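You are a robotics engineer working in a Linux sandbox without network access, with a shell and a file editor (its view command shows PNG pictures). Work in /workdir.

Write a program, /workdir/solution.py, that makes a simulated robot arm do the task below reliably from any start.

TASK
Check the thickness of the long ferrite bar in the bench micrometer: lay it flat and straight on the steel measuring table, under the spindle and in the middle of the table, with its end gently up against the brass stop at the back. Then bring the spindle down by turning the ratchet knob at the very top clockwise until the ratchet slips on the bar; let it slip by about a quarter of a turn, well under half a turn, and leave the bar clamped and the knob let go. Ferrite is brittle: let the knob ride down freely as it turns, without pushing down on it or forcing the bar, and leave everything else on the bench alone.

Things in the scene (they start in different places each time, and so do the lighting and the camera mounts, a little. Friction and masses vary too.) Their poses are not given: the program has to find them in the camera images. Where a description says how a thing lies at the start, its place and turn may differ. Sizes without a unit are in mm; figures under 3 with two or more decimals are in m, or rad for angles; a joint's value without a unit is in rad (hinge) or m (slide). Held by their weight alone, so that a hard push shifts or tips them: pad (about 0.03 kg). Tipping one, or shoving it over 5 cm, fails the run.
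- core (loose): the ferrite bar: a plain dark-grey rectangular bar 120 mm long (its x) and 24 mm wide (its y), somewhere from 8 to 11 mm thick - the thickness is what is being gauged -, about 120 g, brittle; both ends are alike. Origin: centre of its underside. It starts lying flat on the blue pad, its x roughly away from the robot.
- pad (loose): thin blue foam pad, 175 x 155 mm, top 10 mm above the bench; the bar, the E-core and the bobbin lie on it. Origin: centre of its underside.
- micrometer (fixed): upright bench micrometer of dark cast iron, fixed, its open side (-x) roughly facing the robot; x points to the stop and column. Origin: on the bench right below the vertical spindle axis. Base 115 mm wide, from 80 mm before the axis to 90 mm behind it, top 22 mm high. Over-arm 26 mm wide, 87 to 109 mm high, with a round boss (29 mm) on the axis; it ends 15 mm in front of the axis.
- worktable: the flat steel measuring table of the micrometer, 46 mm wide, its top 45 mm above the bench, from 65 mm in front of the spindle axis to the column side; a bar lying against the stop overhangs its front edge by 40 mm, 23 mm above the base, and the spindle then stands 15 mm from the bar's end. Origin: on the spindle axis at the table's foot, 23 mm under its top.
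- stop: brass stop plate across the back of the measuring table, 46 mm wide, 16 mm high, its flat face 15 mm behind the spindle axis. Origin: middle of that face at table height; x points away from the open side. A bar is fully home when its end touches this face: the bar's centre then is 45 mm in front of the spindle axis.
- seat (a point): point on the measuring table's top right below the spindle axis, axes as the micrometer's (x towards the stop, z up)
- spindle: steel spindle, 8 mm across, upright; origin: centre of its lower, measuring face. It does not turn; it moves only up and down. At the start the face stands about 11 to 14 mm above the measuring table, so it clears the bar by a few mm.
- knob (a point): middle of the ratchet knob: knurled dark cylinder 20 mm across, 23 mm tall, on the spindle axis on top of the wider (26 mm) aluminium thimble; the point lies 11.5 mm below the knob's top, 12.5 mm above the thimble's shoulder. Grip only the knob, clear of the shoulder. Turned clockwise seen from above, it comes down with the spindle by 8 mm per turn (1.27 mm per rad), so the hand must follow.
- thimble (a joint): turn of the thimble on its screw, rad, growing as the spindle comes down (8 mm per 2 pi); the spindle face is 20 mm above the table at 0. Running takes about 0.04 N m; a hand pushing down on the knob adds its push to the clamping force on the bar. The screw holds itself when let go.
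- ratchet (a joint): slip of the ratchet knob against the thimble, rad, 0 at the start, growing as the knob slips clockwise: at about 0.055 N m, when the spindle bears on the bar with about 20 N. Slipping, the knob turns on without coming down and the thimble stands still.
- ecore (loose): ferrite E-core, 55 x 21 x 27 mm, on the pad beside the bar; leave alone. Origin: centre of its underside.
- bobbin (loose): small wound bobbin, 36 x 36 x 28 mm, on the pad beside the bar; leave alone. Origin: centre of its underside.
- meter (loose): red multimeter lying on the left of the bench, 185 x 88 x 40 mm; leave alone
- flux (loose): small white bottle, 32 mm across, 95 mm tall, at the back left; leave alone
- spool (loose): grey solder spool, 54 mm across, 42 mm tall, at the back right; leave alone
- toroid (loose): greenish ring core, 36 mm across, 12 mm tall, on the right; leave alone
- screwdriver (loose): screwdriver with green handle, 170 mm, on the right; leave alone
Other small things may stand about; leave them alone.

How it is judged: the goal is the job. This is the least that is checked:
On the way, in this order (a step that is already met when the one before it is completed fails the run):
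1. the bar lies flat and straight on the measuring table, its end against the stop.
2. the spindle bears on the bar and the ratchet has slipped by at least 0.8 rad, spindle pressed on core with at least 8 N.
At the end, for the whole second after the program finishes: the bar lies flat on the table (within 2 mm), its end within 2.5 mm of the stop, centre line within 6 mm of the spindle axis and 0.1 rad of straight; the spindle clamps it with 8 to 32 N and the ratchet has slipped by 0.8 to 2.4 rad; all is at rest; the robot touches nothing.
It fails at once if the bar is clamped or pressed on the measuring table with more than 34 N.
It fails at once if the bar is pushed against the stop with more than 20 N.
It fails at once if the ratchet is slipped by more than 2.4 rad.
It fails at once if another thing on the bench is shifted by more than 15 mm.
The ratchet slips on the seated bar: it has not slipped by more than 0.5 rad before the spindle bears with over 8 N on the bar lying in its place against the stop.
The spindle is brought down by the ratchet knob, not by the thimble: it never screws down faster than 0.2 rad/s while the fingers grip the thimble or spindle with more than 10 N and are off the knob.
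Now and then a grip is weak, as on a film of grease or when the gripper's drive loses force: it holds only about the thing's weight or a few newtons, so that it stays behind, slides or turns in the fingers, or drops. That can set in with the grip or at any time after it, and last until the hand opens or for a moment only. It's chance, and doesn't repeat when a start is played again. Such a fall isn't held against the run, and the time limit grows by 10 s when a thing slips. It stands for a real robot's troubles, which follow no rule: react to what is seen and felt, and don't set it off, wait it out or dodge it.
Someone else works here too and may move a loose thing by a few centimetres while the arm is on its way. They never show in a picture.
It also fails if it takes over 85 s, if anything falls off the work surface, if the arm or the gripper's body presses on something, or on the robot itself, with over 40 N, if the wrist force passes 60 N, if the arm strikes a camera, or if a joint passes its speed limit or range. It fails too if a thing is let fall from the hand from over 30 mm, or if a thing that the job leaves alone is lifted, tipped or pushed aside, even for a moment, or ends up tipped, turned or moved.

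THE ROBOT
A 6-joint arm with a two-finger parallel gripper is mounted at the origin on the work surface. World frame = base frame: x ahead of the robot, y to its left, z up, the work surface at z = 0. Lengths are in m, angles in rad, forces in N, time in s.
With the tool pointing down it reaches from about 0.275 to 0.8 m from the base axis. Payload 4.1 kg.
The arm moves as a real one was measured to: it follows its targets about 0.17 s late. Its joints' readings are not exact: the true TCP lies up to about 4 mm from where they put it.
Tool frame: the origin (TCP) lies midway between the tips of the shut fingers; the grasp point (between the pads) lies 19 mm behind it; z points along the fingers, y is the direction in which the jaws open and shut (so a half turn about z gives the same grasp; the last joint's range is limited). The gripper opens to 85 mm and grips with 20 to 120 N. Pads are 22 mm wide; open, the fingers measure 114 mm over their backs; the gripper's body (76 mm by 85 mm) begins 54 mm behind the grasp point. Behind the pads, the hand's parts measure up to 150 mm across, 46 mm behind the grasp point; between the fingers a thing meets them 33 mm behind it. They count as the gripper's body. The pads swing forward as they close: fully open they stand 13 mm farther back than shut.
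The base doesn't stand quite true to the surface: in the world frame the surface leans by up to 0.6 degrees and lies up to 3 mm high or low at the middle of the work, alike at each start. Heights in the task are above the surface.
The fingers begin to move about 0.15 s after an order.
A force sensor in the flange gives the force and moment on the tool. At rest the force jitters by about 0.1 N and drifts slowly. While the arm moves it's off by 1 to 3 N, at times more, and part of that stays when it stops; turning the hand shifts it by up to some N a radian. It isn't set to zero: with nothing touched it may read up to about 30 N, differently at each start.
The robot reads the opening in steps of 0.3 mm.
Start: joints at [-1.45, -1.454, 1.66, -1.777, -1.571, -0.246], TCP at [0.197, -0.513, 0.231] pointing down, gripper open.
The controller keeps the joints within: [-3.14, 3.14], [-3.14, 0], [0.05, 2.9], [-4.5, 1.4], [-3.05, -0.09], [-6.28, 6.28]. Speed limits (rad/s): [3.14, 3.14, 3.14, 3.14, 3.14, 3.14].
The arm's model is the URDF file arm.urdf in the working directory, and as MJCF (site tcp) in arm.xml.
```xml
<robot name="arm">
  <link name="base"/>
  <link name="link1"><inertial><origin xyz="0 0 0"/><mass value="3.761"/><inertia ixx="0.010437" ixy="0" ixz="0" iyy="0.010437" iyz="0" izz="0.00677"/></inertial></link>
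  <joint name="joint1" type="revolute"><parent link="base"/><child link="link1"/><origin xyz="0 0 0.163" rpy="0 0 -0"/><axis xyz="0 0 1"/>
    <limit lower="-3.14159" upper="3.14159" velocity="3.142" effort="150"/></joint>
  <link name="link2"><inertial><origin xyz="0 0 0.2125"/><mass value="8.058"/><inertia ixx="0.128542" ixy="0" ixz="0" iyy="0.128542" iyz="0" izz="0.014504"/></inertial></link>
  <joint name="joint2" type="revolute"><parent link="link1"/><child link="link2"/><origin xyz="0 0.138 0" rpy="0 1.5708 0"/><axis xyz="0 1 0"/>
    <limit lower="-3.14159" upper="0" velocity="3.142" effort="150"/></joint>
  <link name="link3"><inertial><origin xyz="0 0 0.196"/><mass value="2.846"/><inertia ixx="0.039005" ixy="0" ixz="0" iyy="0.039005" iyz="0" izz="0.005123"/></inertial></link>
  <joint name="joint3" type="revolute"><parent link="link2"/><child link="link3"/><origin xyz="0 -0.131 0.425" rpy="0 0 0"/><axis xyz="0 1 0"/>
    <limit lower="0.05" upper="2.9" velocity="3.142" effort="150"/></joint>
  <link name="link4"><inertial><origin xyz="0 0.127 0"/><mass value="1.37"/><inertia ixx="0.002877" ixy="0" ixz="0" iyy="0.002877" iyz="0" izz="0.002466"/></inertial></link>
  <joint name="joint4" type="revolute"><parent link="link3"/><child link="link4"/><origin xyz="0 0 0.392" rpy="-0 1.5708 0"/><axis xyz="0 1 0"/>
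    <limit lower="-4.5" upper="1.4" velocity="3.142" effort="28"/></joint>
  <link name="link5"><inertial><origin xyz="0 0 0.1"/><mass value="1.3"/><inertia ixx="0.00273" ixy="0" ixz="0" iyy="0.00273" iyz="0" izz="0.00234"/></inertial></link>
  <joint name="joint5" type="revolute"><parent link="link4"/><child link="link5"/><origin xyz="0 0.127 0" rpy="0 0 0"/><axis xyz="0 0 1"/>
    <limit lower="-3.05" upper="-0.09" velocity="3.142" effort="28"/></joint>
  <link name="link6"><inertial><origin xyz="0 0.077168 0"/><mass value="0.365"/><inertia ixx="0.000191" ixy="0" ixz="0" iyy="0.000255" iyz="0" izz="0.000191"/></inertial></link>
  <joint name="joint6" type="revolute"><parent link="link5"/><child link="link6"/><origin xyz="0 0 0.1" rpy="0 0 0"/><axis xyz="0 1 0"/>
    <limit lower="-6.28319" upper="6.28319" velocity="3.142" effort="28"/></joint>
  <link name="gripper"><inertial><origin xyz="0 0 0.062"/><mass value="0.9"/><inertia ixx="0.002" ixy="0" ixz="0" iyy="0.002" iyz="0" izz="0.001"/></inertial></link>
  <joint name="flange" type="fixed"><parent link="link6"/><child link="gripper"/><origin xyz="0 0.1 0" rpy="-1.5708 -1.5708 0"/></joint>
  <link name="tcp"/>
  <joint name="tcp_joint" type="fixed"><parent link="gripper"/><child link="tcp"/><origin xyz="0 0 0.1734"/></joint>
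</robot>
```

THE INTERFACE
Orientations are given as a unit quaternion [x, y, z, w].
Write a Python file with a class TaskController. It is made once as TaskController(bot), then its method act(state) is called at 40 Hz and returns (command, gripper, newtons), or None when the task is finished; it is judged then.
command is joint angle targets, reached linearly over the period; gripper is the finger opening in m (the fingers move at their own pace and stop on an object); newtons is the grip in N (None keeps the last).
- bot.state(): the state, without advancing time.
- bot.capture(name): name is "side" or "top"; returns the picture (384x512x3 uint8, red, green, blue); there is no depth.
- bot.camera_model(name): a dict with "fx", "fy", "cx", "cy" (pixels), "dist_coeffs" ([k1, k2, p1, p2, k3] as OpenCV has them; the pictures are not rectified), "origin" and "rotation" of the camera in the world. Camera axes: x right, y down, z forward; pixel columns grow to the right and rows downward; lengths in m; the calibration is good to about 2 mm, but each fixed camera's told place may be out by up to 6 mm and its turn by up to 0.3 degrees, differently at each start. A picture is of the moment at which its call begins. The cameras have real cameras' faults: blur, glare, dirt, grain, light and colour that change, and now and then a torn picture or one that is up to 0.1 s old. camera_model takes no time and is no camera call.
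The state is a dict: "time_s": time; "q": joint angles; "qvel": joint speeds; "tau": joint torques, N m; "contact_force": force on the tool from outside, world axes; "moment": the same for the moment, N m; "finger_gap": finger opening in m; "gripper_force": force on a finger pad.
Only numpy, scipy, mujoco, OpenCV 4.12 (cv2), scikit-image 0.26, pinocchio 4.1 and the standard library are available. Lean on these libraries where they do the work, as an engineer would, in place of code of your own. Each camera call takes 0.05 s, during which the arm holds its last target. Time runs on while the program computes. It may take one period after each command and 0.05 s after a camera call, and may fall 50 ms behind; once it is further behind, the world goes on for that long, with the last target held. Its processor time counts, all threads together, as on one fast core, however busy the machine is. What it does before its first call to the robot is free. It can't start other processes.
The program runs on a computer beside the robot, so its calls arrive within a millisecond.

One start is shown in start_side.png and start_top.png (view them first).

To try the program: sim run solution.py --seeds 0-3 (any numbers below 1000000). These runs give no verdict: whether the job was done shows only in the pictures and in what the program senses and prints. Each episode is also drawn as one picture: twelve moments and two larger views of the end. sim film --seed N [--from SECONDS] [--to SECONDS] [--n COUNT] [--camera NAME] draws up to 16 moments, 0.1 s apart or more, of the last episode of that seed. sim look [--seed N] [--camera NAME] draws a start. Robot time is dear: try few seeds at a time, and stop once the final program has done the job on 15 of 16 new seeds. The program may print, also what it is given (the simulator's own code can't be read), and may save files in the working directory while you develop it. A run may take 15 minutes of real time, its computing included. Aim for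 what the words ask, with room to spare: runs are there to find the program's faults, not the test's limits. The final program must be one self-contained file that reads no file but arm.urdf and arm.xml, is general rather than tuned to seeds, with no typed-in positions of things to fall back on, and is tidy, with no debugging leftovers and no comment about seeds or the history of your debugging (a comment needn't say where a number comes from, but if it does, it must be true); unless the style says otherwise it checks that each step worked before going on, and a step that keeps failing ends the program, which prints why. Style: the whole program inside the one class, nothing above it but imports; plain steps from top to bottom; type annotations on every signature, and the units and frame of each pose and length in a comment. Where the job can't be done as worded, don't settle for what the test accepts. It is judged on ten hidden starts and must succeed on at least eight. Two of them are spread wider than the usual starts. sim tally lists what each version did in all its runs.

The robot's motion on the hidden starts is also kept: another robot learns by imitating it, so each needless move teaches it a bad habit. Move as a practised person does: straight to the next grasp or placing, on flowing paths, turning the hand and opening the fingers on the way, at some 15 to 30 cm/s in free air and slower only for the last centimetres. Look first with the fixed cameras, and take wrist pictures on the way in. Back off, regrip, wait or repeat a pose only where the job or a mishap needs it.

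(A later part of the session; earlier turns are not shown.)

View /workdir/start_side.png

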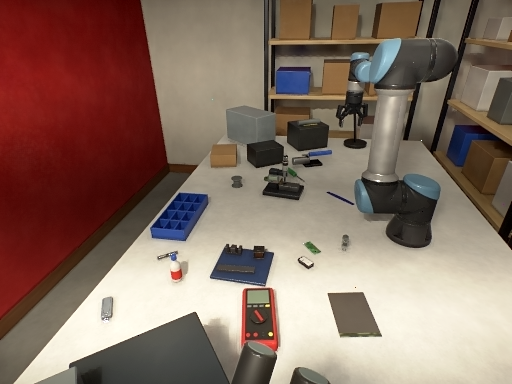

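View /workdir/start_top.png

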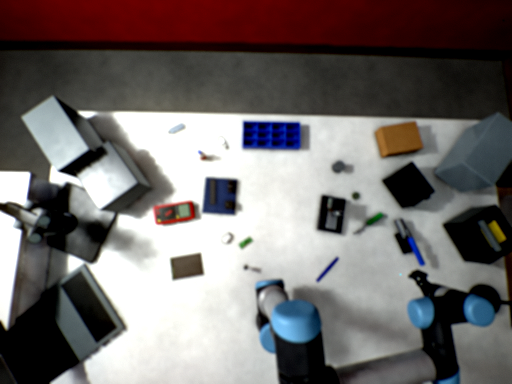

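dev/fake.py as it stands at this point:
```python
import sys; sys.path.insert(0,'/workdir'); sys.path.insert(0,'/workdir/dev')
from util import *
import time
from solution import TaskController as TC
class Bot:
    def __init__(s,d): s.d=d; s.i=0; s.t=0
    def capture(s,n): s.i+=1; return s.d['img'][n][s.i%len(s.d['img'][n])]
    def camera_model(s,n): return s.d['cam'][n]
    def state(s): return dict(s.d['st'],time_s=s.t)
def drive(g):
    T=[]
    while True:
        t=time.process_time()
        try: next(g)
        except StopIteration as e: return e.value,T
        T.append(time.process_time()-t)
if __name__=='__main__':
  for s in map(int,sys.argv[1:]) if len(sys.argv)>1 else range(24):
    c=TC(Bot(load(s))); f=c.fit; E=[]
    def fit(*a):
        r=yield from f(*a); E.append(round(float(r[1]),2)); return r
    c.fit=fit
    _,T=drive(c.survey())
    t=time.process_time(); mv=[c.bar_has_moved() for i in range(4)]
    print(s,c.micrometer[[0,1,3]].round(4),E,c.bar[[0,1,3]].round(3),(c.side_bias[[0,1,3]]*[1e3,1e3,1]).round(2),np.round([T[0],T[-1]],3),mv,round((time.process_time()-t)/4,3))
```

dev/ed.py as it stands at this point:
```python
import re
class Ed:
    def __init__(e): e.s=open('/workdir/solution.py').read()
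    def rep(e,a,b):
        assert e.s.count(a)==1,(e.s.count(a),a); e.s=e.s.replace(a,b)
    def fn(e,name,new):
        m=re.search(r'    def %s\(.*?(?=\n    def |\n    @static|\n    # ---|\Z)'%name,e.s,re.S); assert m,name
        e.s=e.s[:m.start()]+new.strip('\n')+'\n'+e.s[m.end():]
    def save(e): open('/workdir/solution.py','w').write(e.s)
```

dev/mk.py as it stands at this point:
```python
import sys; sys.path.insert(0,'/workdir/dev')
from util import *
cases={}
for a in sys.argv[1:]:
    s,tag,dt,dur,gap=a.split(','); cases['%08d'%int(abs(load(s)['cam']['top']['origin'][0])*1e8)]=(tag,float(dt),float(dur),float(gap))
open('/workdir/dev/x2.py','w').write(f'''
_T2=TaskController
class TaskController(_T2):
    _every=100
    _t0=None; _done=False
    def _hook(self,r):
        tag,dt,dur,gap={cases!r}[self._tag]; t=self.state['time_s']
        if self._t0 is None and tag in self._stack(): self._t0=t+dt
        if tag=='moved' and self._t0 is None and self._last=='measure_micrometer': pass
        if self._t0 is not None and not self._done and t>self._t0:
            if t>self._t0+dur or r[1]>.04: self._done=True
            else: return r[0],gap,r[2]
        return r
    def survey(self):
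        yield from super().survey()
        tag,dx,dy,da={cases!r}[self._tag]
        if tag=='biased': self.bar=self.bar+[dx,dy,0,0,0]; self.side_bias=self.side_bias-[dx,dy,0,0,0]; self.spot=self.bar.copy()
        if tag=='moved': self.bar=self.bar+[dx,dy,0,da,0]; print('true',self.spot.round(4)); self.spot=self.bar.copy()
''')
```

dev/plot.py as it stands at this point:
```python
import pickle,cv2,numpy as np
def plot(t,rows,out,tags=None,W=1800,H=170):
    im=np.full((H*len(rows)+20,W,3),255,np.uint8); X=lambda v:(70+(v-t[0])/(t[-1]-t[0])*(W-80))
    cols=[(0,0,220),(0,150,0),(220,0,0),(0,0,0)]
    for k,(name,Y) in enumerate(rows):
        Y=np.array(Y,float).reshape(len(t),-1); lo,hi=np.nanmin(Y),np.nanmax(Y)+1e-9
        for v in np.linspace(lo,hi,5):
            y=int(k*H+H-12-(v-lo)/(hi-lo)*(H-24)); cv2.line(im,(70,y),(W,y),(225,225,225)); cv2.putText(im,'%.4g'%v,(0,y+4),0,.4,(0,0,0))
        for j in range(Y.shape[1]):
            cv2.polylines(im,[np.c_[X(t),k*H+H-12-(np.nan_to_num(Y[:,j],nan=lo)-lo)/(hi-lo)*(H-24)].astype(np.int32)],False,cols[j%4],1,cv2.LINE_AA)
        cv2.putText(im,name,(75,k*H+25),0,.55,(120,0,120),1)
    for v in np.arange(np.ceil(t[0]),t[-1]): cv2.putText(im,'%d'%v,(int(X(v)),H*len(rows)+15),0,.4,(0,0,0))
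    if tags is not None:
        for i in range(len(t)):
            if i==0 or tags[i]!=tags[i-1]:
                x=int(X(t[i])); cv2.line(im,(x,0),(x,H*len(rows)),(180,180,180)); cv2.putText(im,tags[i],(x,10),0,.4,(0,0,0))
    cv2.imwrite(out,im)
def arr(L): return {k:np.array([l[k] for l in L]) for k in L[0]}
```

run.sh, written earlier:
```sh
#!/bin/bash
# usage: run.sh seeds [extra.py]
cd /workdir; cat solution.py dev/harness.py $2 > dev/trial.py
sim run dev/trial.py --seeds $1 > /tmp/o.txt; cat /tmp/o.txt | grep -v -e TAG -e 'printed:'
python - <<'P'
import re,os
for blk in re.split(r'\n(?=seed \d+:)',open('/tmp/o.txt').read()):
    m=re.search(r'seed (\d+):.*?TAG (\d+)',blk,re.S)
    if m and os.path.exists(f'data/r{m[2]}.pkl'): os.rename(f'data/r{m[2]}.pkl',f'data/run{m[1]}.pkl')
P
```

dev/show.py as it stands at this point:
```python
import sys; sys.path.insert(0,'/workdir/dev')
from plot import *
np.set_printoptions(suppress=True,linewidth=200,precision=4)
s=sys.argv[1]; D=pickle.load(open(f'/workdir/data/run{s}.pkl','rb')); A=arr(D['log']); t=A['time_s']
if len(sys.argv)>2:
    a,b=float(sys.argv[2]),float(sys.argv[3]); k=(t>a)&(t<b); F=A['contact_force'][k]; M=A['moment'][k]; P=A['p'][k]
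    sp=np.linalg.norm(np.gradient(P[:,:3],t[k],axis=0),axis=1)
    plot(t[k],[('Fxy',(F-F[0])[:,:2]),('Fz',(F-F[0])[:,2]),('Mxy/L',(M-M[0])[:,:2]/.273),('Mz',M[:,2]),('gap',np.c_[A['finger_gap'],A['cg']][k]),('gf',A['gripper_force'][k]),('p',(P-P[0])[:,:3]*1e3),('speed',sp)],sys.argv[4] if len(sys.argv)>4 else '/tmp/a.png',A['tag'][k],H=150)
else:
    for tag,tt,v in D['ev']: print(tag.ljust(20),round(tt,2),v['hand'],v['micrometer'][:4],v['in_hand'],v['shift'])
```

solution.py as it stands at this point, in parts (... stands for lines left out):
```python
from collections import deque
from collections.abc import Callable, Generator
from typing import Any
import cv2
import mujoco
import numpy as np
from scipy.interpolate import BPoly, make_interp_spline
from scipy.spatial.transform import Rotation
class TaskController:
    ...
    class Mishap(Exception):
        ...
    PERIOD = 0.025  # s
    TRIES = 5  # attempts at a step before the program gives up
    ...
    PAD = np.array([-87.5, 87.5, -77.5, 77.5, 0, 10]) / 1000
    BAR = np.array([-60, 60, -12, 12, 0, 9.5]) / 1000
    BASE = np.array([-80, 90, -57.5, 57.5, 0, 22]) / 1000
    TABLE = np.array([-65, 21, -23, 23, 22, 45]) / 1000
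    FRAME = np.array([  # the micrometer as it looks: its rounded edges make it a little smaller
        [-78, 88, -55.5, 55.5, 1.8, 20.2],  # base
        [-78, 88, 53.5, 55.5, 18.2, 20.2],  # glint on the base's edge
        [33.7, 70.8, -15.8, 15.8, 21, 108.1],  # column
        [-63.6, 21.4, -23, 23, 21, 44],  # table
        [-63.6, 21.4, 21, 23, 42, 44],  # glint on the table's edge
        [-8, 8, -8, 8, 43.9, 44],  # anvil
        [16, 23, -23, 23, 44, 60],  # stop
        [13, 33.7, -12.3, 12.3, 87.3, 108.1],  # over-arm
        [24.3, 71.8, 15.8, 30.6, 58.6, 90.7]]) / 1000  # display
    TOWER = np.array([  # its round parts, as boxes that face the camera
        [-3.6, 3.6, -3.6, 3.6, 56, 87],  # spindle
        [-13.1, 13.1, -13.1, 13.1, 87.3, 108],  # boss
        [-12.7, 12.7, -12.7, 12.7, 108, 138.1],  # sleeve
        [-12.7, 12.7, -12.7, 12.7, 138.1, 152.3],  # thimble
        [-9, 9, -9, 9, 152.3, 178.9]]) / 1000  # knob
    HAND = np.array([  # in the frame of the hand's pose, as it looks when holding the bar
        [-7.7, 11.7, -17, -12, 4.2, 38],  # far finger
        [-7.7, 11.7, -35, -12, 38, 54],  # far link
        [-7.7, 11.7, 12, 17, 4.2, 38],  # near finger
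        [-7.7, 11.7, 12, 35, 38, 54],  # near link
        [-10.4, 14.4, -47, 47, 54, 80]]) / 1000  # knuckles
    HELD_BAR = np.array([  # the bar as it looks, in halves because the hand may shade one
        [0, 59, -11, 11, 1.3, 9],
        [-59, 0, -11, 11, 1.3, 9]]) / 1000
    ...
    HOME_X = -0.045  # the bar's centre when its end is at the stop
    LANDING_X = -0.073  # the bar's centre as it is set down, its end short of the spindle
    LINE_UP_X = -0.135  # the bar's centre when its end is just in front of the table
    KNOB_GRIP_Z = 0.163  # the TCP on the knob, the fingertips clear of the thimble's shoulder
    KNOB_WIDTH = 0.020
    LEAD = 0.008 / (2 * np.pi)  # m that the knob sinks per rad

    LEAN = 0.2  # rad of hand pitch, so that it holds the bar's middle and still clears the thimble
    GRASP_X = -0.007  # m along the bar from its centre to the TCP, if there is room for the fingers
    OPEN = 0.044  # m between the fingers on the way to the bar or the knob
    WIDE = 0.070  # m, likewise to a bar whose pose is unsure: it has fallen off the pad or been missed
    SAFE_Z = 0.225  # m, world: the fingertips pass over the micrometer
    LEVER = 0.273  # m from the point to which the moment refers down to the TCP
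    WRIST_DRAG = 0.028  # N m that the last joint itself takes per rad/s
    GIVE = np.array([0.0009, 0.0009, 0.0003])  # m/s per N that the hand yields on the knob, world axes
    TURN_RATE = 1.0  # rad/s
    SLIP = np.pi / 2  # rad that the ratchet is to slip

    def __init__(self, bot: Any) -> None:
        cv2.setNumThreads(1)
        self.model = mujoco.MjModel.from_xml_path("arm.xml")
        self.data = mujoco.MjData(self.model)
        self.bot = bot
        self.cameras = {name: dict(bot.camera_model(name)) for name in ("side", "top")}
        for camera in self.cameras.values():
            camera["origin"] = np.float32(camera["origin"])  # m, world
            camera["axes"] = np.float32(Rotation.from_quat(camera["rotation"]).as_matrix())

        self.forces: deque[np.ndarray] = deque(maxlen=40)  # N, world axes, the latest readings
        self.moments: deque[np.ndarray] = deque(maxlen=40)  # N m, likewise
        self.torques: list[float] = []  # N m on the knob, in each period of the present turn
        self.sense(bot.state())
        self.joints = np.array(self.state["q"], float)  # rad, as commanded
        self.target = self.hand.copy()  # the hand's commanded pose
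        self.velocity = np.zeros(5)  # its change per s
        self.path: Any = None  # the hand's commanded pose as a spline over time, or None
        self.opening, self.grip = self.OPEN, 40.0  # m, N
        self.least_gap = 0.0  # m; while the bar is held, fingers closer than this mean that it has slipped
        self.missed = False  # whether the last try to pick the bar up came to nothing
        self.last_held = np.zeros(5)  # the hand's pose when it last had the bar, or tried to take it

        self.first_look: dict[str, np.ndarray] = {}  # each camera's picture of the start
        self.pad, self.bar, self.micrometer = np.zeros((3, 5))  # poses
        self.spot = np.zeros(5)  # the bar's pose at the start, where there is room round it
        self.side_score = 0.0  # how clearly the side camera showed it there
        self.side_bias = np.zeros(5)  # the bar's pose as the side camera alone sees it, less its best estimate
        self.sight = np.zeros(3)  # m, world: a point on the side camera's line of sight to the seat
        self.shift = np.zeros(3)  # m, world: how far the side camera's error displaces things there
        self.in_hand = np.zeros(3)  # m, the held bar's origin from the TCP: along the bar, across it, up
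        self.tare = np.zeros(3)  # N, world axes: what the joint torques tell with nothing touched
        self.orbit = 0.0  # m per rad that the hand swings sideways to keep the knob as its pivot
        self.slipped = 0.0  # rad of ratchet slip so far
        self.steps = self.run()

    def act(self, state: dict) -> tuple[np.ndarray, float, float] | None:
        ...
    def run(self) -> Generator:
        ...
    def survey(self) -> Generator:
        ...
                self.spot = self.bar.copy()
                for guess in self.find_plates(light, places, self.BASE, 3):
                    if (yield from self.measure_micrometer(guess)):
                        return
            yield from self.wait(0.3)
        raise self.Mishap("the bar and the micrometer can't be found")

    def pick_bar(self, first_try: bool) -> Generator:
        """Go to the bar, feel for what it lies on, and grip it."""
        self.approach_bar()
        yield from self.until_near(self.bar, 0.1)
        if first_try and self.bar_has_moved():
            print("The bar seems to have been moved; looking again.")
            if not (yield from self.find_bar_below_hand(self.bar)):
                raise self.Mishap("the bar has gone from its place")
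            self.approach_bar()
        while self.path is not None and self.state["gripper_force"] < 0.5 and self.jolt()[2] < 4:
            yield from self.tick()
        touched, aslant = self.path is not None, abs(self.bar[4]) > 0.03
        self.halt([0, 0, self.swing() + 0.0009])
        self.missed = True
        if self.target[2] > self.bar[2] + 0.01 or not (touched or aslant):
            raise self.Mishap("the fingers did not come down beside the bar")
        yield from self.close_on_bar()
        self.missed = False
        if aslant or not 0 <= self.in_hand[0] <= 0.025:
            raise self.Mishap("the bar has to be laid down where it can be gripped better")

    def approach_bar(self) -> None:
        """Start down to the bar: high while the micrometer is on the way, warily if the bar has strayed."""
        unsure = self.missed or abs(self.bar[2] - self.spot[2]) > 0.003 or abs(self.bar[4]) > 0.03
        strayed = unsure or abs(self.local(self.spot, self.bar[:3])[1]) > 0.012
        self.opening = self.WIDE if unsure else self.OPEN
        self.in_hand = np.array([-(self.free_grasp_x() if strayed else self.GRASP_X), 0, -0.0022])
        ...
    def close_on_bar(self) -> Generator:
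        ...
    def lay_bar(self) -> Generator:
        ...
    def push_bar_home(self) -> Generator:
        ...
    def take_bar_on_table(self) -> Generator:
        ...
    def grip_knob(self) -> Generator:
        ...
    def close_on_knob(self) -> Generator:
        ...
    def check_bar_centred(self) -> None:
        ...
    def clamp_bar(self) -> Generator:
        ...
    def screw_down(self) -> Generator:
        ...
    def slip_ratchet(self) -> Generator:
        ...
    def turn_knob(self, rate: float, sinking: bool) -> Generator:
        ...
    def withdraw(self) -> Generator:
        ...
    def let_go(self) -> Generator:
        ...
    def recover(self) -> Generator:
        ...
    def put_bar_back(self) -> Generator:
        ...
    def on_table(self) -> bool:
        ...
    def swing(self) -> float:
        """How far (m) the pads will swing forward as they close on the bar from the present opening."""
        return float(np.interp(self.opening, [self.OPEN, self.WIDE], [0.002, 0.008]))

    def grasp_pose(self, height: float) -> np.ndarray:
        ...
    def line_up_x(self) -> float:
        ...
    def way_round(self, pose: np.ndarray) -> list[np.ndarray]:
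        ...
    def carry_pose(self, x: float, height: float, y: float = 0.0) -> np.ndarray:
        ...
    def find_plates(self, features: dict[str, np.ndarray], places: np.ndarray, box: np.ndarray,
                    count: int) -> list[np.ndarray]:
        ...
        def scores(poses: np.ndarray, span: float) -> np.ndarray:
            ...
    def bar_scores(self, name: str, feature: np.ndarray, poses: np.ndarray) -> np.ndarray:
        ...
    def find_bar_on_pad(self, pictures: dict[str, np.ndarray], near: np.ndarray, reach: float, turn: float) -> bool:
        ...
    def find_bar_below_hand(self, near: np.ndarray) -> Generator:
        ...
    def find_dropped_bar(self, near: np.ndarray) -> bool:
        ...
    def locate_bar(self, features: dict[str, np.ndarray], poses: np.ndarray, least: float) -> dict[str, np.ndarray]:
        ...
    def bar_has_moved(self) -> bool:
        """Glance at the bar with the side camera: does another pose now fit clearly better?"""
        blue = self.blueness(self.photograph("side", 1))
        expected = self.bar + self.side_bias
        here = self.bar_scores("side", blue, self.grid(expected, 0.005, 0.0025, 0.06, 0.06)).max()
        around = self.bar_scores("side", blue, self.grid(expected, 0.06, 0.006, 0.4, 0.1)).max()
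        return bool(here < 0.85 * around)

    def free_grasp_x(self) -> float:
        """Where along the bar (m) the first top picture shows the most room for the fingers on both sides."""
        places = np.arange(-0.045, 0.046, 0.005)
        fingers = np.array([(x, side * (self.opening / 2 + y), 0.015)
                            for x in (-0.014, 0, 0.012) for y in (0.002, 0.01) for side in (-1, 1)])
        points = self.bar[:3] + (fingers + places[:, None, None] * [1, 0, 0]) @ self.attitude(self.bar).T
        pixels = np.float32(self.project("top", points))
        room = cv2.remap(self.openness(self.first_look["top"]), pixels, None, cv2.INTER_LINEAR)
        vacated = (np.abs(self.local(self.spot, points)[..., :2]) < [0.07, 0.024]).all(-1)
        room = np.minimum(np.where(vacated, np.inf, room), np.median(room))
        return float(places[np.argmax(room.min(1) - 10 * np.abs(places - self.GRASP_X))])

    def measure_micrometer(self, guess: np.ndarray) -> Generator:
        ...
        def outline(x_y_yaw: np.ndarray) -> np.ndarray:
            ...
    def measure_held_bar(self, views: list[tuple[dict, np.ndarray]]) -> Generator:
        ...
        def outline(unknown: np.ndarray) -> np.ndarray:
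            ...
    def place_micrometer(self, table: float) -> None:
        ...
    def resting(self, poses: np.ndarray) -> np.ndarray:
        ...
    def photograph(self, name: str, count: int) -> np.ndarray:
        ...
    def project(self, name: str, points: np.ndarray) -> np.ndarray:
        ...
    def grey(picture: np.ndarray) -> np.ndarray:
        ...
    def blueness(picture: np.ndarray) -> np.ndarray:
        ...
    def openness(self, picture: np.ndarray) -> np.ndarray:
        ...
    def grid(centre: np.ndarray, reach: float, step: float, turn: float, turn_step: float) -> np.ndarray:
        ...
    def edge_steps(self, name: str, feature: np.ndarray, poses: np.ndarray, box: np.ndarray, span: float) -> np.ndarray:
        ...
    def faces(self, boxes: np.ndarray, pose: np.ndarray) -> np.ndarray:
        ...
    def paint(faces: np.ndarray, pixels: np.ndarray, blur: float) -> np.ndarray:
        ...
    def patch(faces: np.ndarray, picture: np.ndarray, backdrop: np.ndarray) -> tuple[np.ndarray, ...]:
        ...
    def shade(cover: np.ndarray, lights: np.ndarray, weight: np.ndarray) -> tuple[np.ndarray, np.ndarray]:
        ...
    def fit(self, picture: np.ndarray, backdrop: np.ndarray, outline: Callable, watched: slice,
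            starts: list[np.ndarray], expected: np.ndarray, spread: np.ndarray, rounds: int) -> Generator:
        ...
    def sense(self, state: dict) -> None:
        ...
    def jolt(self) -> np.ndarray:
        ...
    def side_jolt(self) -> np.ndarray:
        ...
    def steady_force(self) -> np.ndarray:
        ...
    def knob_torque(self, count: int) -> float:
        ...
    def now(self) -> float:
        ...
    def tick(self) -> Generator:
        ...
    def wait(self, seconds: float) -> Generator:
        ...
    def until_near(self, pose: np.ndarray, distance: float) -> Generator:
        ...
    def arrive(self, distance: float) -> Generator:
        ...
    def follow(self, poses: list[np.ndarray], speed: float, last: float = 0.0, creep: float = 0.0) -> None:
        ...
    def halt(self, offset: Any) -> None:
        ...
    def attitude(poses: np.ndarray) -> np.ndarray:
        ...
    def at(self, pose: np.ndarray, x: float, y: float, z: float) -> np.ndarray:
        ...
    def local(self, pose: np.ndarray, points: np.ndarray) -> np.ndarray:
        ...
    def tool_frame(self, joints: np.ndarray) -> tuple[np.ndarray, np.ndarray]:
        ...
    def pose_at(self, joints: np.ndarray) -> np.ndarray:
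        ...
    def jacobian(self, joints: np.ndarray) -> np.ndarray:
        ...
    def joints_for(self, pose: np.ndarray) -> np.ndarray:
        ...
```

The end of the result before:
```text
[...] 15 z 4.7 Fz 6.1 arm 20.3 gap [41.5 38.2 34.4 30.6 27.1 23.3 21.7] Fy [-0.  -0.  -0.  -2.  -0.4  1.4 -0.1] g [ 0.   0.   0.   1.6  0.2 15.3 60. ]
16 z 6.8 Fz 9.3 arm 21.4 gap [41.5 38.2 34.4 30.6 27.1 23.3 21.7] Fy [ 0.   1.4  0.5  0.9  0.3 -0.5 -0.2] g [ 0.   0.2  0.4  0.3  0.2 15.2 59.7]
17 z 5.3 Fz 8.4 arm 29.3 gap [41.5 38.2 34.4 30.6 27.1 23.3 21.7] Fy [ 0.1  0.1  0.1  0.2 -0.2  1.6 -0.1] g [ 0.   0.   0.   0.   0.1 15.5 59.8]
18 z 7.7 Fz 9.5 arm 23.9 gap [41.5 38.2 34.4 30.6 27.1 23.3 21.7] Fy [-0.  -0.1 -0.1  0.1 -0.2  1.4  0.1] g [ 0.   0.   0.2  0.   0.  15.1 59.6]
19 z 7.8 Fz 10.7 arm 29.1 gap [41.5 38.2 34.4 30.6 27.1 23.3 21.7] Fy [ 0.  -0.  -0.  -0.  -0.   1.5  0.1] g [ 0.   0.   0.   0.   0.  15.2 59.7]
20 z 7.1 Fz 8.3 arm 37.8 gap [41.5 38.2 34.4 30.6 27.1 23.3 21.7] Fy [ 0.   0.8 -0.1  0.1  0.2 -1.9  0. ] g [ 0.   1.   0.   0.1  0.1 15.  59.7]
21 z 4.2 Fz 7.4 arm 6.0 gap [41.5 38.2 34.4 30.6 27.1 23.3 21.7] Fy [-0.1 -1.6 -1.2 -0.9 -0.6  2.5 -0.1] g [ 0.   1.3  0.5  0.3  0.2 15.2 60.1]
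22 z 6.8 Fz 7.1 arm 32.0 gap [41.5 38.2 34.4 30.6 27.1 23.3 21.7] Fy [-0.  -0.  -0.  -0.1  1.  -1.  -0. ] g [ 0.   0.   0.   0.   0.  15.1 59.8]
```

```bash
cd /workdir && cat > dev/room.py <<'P'
from fake import *
T=[]
for s in range(24):
    c=TC(Bot(load(s)))
    def mm(g):
        return True
        yield
    c.measure_micrometer=mm; drive(c.survey())
    xs=np.arange(.09,-.09,-.00075); ys=np.arange(.1,-.1,-.00075)
    L=np.stack(np.meshgrid(xs,ys,0.015,indexing='ij'),-1)[:,:,0]; Pw=c.bar[:3]+L@c.attitude(c.bar).T
    im=cv2.remap(c.first_look['top'],np.float32(c.project('top',Pw)),None,cv2.INTER_CUBIC)[...,::-1]
    im=np.ascontiguousarray((255*(im/255).clip(0,1)**.45).astype(np.uint8))
    px=lambda x,y:(int((.1-y)/.00075),int((.09-x)/.00075))
    for sg in(1,-1): cv2.rectangle(im,px(.008,sg*.027),px(-.022,sg*.041),(0,0,255),1)
    cv2.putText(im,str(s),(3,15),0,.5,(0,0,255),1); T.append(im)
cv2.imwrite('/tmp/a.png',np.vstack([np.hstack(T[i:i+6]) for i in range(0,24,6)]))
P
python dev/room.py
```

View /tmp/a.png

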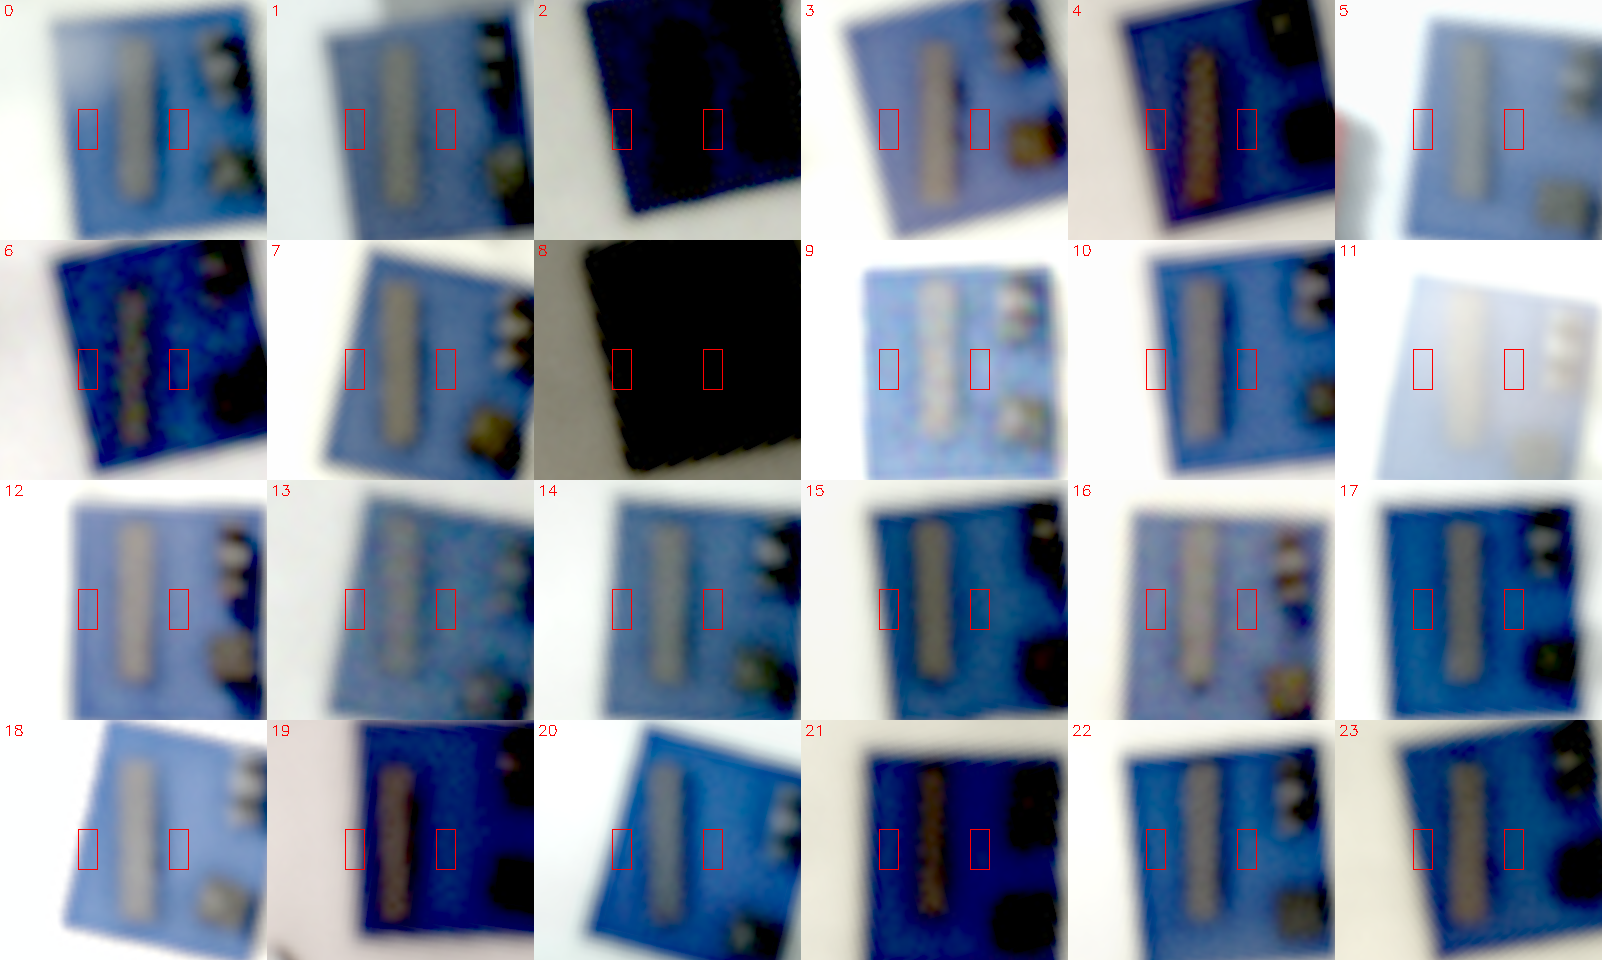

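```bash
cd /workdir && python - <<'P'
import sys; sys.path.insert(0,'dev')
from ed import Ed
e=Ed()
e.rep('''    OPEN = 0.044  # m between the fingers on the way to the bar or the knob
    WIDE = 0.070  # m, likewise to a bar whose pose is unsure: it has fallen off the pad or been missed
''','''    OPEN = 0.044  # m between the open fingers at the micrometer
    PICK = 0.054  # m between them on the way to the bar
    WIDE = 0.070  # m, likewise if the bar's pose is unsure: it has fallen off the pad or been missed twice
''')
e.rep("self.opening, self.grip = self.OPEN, 40.0  # m, N","self.opening, self.grip = self.PICK, 40.0  # m, N")
e.rep("        self.missed = False  # whether the last try to pick the bar up came to nothing\n","        self.misses = 0  # tries in a row to pick the bar up that came to nothing\n")
e.fn('pick_bar','''
    def pick_bar(self, first_try: bool) -> Generator:
        """Go to the bar, feel for what it lies on, and grip it."""
        self.approach_bar(wary=not first_try)
        yield from self.until_near(self.bar, 0.1)
        if first_try and self.bar_has_moved():
            print("The bar seems to have been moved; looking again.")
            if not (yield from self.find_bar_below_hand(self.bar)):
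                raise self.Mishap("the bar has gone from its place")
            self.approach_bar(wary=True)
        self.misses += 1
        while self.path is not None and self.state["gripper_force"] < 0.5 and self.jolt()[2] < 4:
            yield from self.tick()
        touched, aslant = self.path is not None, abs(self.bar[4]) > 0.03
        self.halt([0, 0, self.swing() + 0.0009])
        if self.target[2] > self.bar[2] + 0.01 or not (touched or aslant):
            raise self.Mishap("the fingers did not come down beside the bar")
        yield from self.close_on_bar()
        self.misses = 0
        if aslant or not 0 <= self.in_hand[0] <= 0.025:
            raise self.Mishap("the bar has to be laid down where it can be gripped better")
''')
e.fn('approach_bar','''
    def approach_bar(self, wary: bool) -> None:
        """Start down to the bar, staying high while the micrometer is on the way.

        A bar that has been moved may lie close to other things: a `wary` hand looks for room, and comes down slowly.
        """
        fallen = abs(self.bar[2] - self.spot[2]) > 0.003 or abs(self.bar[4]) > 0.03
        self.opening = self.WIDE if fallen or self.misses > 1 else self.PICK
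        self.in_hand = np.array([-(self.free_grasp_x() if wary else self.GRASP_X), 0, -0.0022])
        self.last_held = self.grasp_pose(0)
        way = np.linspace(self.target[:2], self.bar[:2])
        in_the_way = np.linalg.norm(way - self.micrometer[:2], axis=1).min() < 0.17
        height = self.target[2] - self.bar[2]  # m
        above = [self.grasp_pose(height)] * (3 if in_the_way or wary else 1) + [self.grasp_pose(min(height, 0.1))]
        self.follow(above + [self.grasp_pose(-0.009 - self.swing())], 0.3, 0.043 if wary else 0.017, 0.012)
''')
e.rep("[self.OPEN, self.WIDE], [0.002, 0.008]","[self.PICK, self.WIDE], [0.004, 0.008]")
e.rep("np.median(room))\n","np.median(room) - 0.15)\n")
e.save()
P
cat > dev/room2.py <<'P'
from fake import *
for s in range(24):
    c=TC(Bot(load(s)))
    def mm(g):
        return True
        yield
    c.measure_micrometer=mm; drive(c.survey()); c.opening=c.PICK; o=[]
    for dy in (.02,0,-.01,-.02,-.03):
        c.bar=c.at(c.spot,0,dy,0); o.append(round(c.free_grasp_x()*1e3))
    print(s,o)
P
python dev/room2.py; grep -n "def free_grasp_x" -A14 solution.py
```

```text
0 [-5, -5, -5, -5, -5]
1 [-5, -5, -5, -5, -5]
2 [-5, -5, -5, -5, -5]
3 [-5, -5, -5, 20, 15]
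4 [-5, -5, -5, 0, -5]
5 [-5, -5, -5, -5, -5]
6 [-5, -5, 0, 5, 5]
7 [-5, -5, -5, -5, -5]
8 [-5, -5, -5, -5, -5]
9 [-5, -5, -5, -5, -5]
10 [-5, -5, -5, -5, -5]
11 [-5, -5, -5, -5, -10]
12 [-5, -5, -5, -5, -5]
13 [-5, -5, -5, -5, -5]
14 [-5, -5, -5, -5, -5]
15 [-5, -10, -5, -5, -5]
16 [-5, -5, -5, -10, -15]
17 [-5, -5, -5, -5, -5]
18 [-5, -10, -5, -5, -5]
19 [-5, -5, -5, -5, -5]
20 [-5, -20, -5, -5, -5]
21 [-5, -10, -20, -20, -5]
22 [-5, -5, -5, -5, -5]
23 [-5, 30, -5, -5, -5]
536:    def free_grasp_x(self) -> float:
537-        """Where along the bar (m) the first top picture shows the most room for the fingers on both sides."""
538-        places = np.arange(-0.045, 0.046, 0.005)
539-        fingers = np.array([(x, side * (self.opening / 2 + y), 0.015)
540-                            for x in (-0.014, 0, 0.012) for y in (0.002, 0.01) for side in (-1, 1)])
541-        points = self.bar[:3] + (fingers + places[:, None, None] * [1, 0, 0]) @ self.attitude(self.bar).T
542-        pixels = np.float32(self.project("top", points))
543-        room = cv2.remap(self.openness(self.first_look["top"]), pixels, None, cv2.INTER_LINEAR)
544-        vacated = (np.abs(self.local(self.spot, points)[..., :2]) < [0.07, 0.024]).all(-1)
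545-        room = np.minimum(np.where(vacated, np.inf, room), np.median(room) - 0.15)
546-        return float(places[np.argmax(room.min(1) - 10 * np.abs(places - self.GRASP_X))])
547-
548-    def measure_micrometer(self, guess: np.ndarray) -> Generator:
549-        """Fit the micrometer's shape to the side picture, starting from a pose; returns whether it fits."""
550-        eye = self.cameras["side"]["origin"]
```

```bash
cd /workdir && python - <<'P'
import sys; sys.path.insert(0,'dev')
from ed import Ed
e=Ed()
e.rep("< [0.07, 0.024]).all(-1)","< [0.07, 0.04]).all(-1)")
e.save()
P
python dev/room2.py | grep -v "\[-5, -5, -5, -5, -5\]"; python dev/mk.py 3,biased,0.0,-0.015,0; dev/run.sh 100-101; python dev/summ.py 100 101
```

```text
3 [-5, -5, -5, 20, 15]
4 [-5, -5, -5, 0, -5]
6 [-5, -5, 0, 5, 5]
11 [-5, -5, -5, -5, -10]
16 [-5, -5, -5, -10, -15]
21 [-5, -5, -20, -20, -5]
seed 100: ran (22.62 s, 0.23 s of it while the program computed)
  peaks (forces smoothed over 0.04 s; joint_speed as a share of its limit): {'wrist_N': 5.44, 'joint_speed': 0.32}
seed 101: ran (25.37 s, 0.2 s of it while the program computed)
  peaks (forces smoothed over 0.04 s; joint_speed as a share of its limit): {'wrist_N': 4.53, 'joint_speed': 0.32}
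seed 100 drawn, picture: /workdir/pics/film_65_100.png
seed 101 drawn, picture: /workdir/pics/film_65_101.png
2 run
 100 padz   3.3 pk  7.6 | land dz  3.7 pk 4.3 slideFz -0.2 stop  3.5 short  1.8 s 10.4 sag  1.2 | knob dy  0.8 axis-vision [-0.2  0.9] knee 3.35 slip 1.58 run 0.037 slipT 0.059 Fz 3.5 T 21.3
 101 padz   5.6 pk  5.8 | land dz -2.5 pk 4.5 slideFz -0.5 stop  3.9 short -0.1 s  3.9 sag  0.4 | knob dy  0.1 axis-vision [-0.8  0.3] knee 3.80 slip 1.58 run 0.038 slipT 0.060 Fz 3.2 T 24.1
```

View /workdir/pics/film_65_100.png

```bash
cd /workdir && python - <<'P'
import sys; sys.path.insert(0,'/workdir/dev')
from plot import *
np.set_printoptions(suppress=True,linewidth=220,precision=4)
for s in (100,101):
    D=pickle.load(open(f'/workdir/data/run{s}.pkl','rb')); A=arr(D['log']); print(s)
    for e in D['ev']: print('  ',e[0],round(e[1],2),e[2]['hand'],e[2]['in_hand'],e[2]['micrometer'])
    i=np.nonzero(A['tag']=='close_on_bar')[0][0]
    for k in range(i-2,i+30,2): print(round(A['time_s'][k],2),A['tag'][k],A['p'][k,2].round(4),round(A['finger_gap'][k],4),round(A['gripper_force'][k],1),A['contact_force'][k].round(1))
P
```

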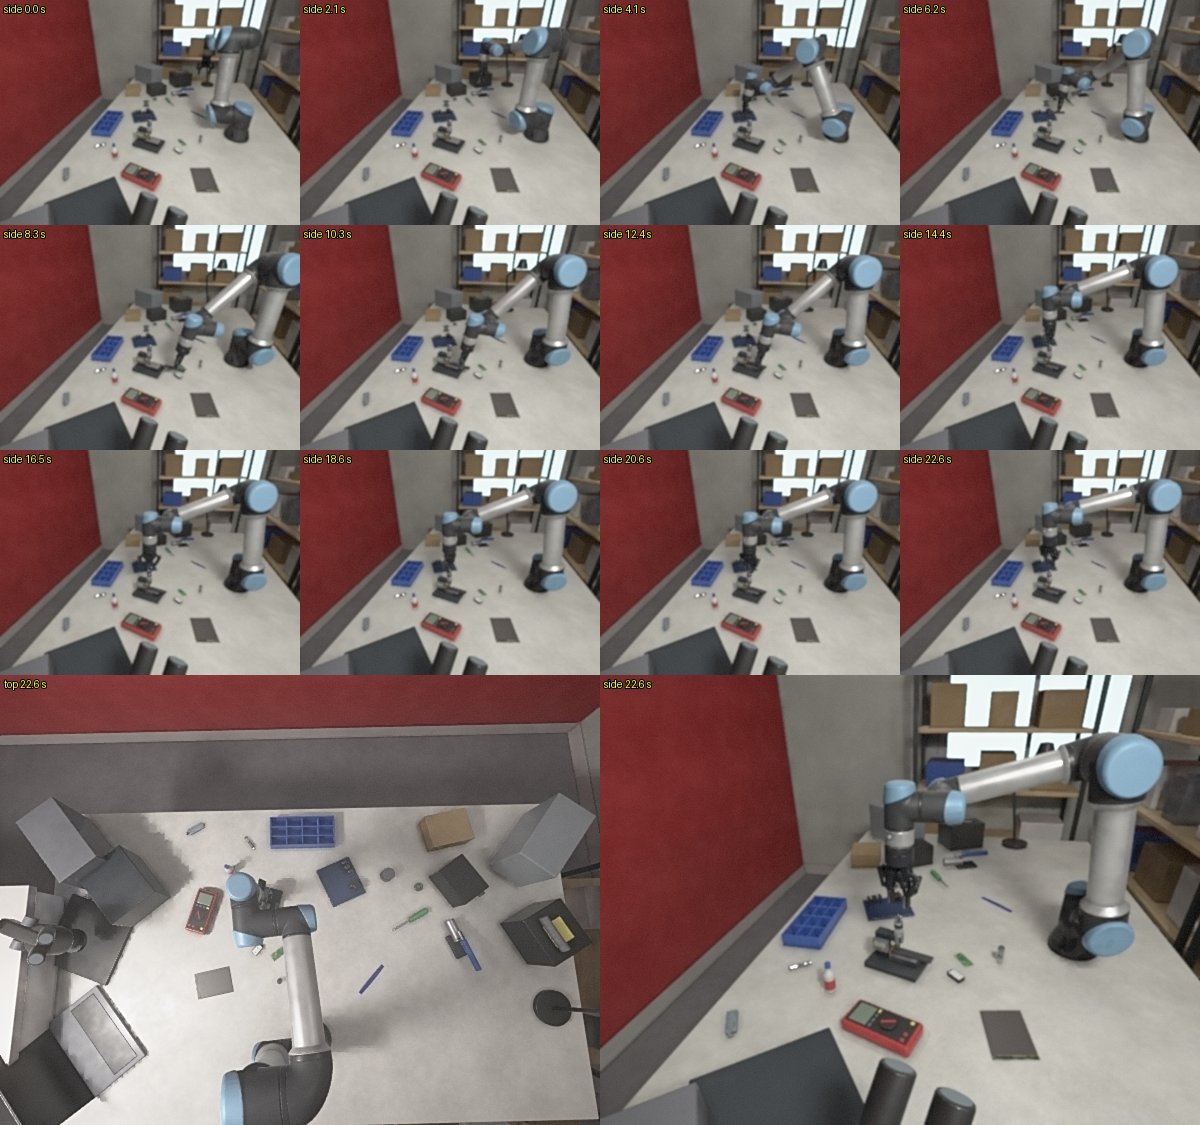

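```text
100
   measure_micrometer 0.0 [ 0.1972 -0.5134  0.2313 -1.204  -0.    ] [0. 0. 0.] [0. 0. 0. 0. 0.]
   pick_bar 0.88 [ 0.1972 -0.5134  0.2313 -1.2041 -0.    ] [ 0.007   0.     -0.0022] [ 0.5335  0.1919  0.     -0.2621  0.    ]
   close_on_bar 4.85 [ 0.6401 -0.1296  0.0033  0.345   0.2   ] [ 0.007   0.     -0.0022] [ 0.5335  0.1919  0.     -0.2621  0.    ]
   lay_bar 5.22 [ 0.6402 -0.1296  0.0081  0.3451  0.2003] [ 0.007   0.     -0.0022] [ 0.5335  0.1919 -0.004  -0.2621  0.    ]
   measure_held_bar 7.97 [ 0.369   0.2299  0.0633 -0.2614  0.1996] [ 0.007   0.     -0.0022] [ 0.5335  0.1919 -0.004  -0.2621  0.    ]
   lay_bar 8.68 [ 0.3902  0.2303  0.0603 -0.2622  0.1997] [ 0.0104  0.     -0.0022] [ 0.5315  0.1833 -0.004  -0.2621  0.    ]
   push_bar_home 9.7 [ 0.4488  0.2058  0.0469 -0.2622  0.1997] [ 0.0104  0.     -0.0034] [ 0.5309  0.1865 -0.0015 -0.2621  0.    ]
   let_go 12.15 [ 0.4757  0.2013  0.0473 -0.2621  0.1994] [ 0.0104  0.     -0.0034] [ 0.5309  0.1865 -0.0015 -0.2621  0.    ]
   grip_knob 12.43 [ 0.4756  0.2013  0.0473 -0.262   0.1995] [ 0.0104  0.     -0.0034] [ 0.5309  0.1865 -0.0015 -0.2621  0.    ]
   close_on_knob 13.85 [ 0.529   0.187   0.1617 -0.2624  0.002 ] [ 0.0104  0.     -0.0034] [ 0.5309  0.1865 -0.0015 -0.2621  0.    ]
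   screw_down 15.15 [ 0.531   0.1873  0.1617 -0.262   0.0003] [ 0.0104  0.     -0.0034] [ 0.5311  0.1873 -0.0015 -0.2621  0.    ]
   slip_ratchet 18.98 [ 0.5313  0.1873  0.1573 -3.8134 -0.0003] [ 0.0104  0.     -0.0034] [ 0.5311  0.1873 -0.0015 -0.2621  0.    ]
   let_go 20.35 [ 0.5309  0.1874  0.1574 -5.1572  0.0001] [ 0.0104  0.     -0.0034] [ 0.5311  0.1873 -0.0015 -0.2621  0.    ]
   withdraw 20.62 [ 0.5309  0.1874  0.1574 -5.1976 -0.    ] [ 0.0104  0.     -0.0034] [ 0.5311  0.1873 -0.0015 -0.2621  0.    ]
   end 21.32 [ 0.531   0.1874  0.2006 -5.1996  0.0003] [ 0.0104  0.     -0.0034] [ 0.5311  0.1873 -0.0015 -0.2621  0.    ]
4.8 pick_bar 0.0039 0.0539 0.0 [ 8.1 -2.3 -1.5]
4.85 close_on_bar 0.0033 0.0539 1.3 [ 7.4 -2.   0.8]
4.9 close_on_bar 0.003 0.0539 4.0 [ 5.7 -2.2  5.4]
4.95 close_on_bar 0.0038 0.0539 0.0 [ 7.6 -2.2 -2.5]
5.0 close_on_bar 0.0052 0.0539 0.0 [ 7.9 -2.4 -2. ]
5.05 close_on_bar 0.0065 0.0482 0.0 [ 7.9 -2.7 -2.1]
5.1 close_on_bar 0.0072 0.0406 0.0 [ 8.  -2.8 -2.4]
5.15 close_on_bar 0.0077 0.0333 0.3 [ 7.8 -2.6 -1.8]
5.2 close_on_bar 0.0079 0.0257 0.3 [ 8.  -2.3 -1.8]
5.25 lay_bar 0.0083 0.0217 59.0 [ 7.6 -2.8 -2.1]
5.3 lay_bar 0.0083 0.0217 58.7 [ 8.1 -2.9 -3.4]
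5.35 lay_bar 0.0087 0.0217 58.8 [ 7.7 -2.6 -4.3]
5.4 lay_bar 0.01 0.0217 58.8 [ 7.7 -2.7 -4.9]
5.45 lay_bar 0.0127 0.0217 58.8 [ 8.3 -2.5 -4.4]
5.5 lay_bar 0.0168 0.0217 58.8 [ 7.6 -2.5 -4.3]
5.55 lay_bar 0.0226 0.0217 58.8 [ 8.1 -2.5 -4.6]
101
   measure_micrometer 0.0 [ 0.1972 -0.5134  0.2313 -1.204   0.    ] [0. 0. 0.] [0. 0. 0. 0. 0.]
   pick_bar 0.85 [ 0.1972 -0.5134  0.2313 -1.2041  0.    ] [ 0.007   0.     -0.0022] [ 0.638  -0.2544  0.      0.0571  0.    ]
   close_on_bar 5.62 [ 0.635   0.3068  0.0056 -0.      0.2   ] [ 0.007   0.     -0.0022] [ 0.638  -0.2544  0.      0.0571  0.    ]
   lay_bar 6.0 [ 0.6351  0.3068  0.0104 -0.      0.2004] [ 0.007   0.     -0.0022] [ 0.638  -0.2544 -0.0017  0.0571  0.    ]
   measure_held_bar 9.15 [ 0.4822 -0.2586  0.0655  0.0567  0.1997] [ 0.007   0.     -0.0022] [ 0.638  -0.2544 -0.0017  0.0571  0.    ]
   lay_bar 9.85 [ 0.5036 -0.262   0.0626  0.0571  0.1997] [ 0.0039  0.     -0.0022] [ 0.6362 -0.2456 -0.0017  0.0571  0.    ]
   push_bar_home 11.68 [ 0.5592 -0.25    0.043   0.0571  0.1998] [ 0.0039  0.     -0.0026] [ 0.6374 -0.2514 -0.0046  0.0571  0.    ]
   let_go 14.57 [ 0.5887 -0.2541  0.0435  0.0571  0.1996] [ 0.0039  0.     -0.0026] [ 0.6374 -0.2514 -0.0046  0.0571  0.    ]
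   grip_knob 14.85 [ 0.5885 -0.2542  0.0435  0.0571  0.1996] [ 0.0039  0.     -0.0026] [ 0.6374 -0.2514 -0.0046  0.0571  0.    ]
   close_on_knob 16.3 [ 0.6358 -0.2515  0.1585  0.0573  0.0015] [ 0.0039  0.     -0.0026] [ 0.6374 -0.2514 -0.0046  0.0571  0.    ]
   screw_down 17.45 [ 0.6372 -0.2513  0.1585  0.0571  0.0001] [ 0.0039  0.     -0.0026] [ 0.6374 -0.2513 -0.0046  0.0571  0.    ]
   slip_ratchet 21.73 [ 0.6364 -0.2508  0.1537 -3.9441 -0.0004] [ 0.0039  0.     -0.0026] [ 0.6374 -0.2513 -0.0046  0.0571  0.    ]
   let_go 23.1 [ 0.6369 -0.2507  0.1538 -5.288   0.0001] [ 0.0039  0.     -0.0026] [ 0.6374 -0.2513 -0.0046  0.0571  0.    ]
   withdraw 23.38 [ 0.6369 -0.2507  0.1537 -5.3283  0.    ] [ 0.0039  0.     -0.0026] [ 0.6374 -0.2513 -0.0046  0.0571  0.    ]
   end 24.07 [ 0.6369 -0.2508  0.197  -5.3304 -0.    ] [ 0.0039  0.     -0.0026] [ 0.6374 -0.2513 -0.0046  0.0571  0.    ]
5.58 pick_bar 0.0062 0.0539 0.0 [  2.8 -12.7  -3.1]
5.62 close_on_bar 0.0056 0.0539 1.3 [  2.4 -13.   -0.8]
5.68 close_on_bar 0.0054 0.0539 3.3 [  1.3 -13.2   3.3]
5.72 close_on_bar 0.0061 0.0539 0.0 [  2.5 -12.6  -3.1]
5.78 close_on_bar 0.0076 0.0539 0.0 [  2.9 -12.5  -3.2]
5.82 close_on_bar 0.0088 0.0482 0.0 [  2.6 -12.4  -3. ]
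5.88 close_on_bar 0.0096 0.0406 0.0 [  2.7 -12.4  -3.1]
5.92 close_on_bar 0.01 0.0333 0.0 [  2.6 -12.8  -3.1]
5.98 close_on_bar 0.0103 0.0257 0.0 [  1.9 -12.6  -3.1]
6.02 lay_bar 0.0107 0.0217 59.3 [  2.2 -12.3  -3.5]
6.08 lay_bar 0.0107 0.0217 58.9 [  2.4 -12.3  -3.6]
6.12 lay_bar 0.011 0.0217 58.8 [  2.  -12.8  -4.7]
6.18 lay_bar 0.0123 0.0217 58.8 [  2.4 -12.6  -4.8]
6.22 lay_bar 0.015 0.0217 58.8 [  2.5 -12.6  -5.3]
6.28 lay_bar 0.0191 0.0217 58.8 [  2.4 -11.8  -5.6]
6.32 lay_bar 0.0248 0.0217 58.8 [  3.1 -11.8  -5.2]
```

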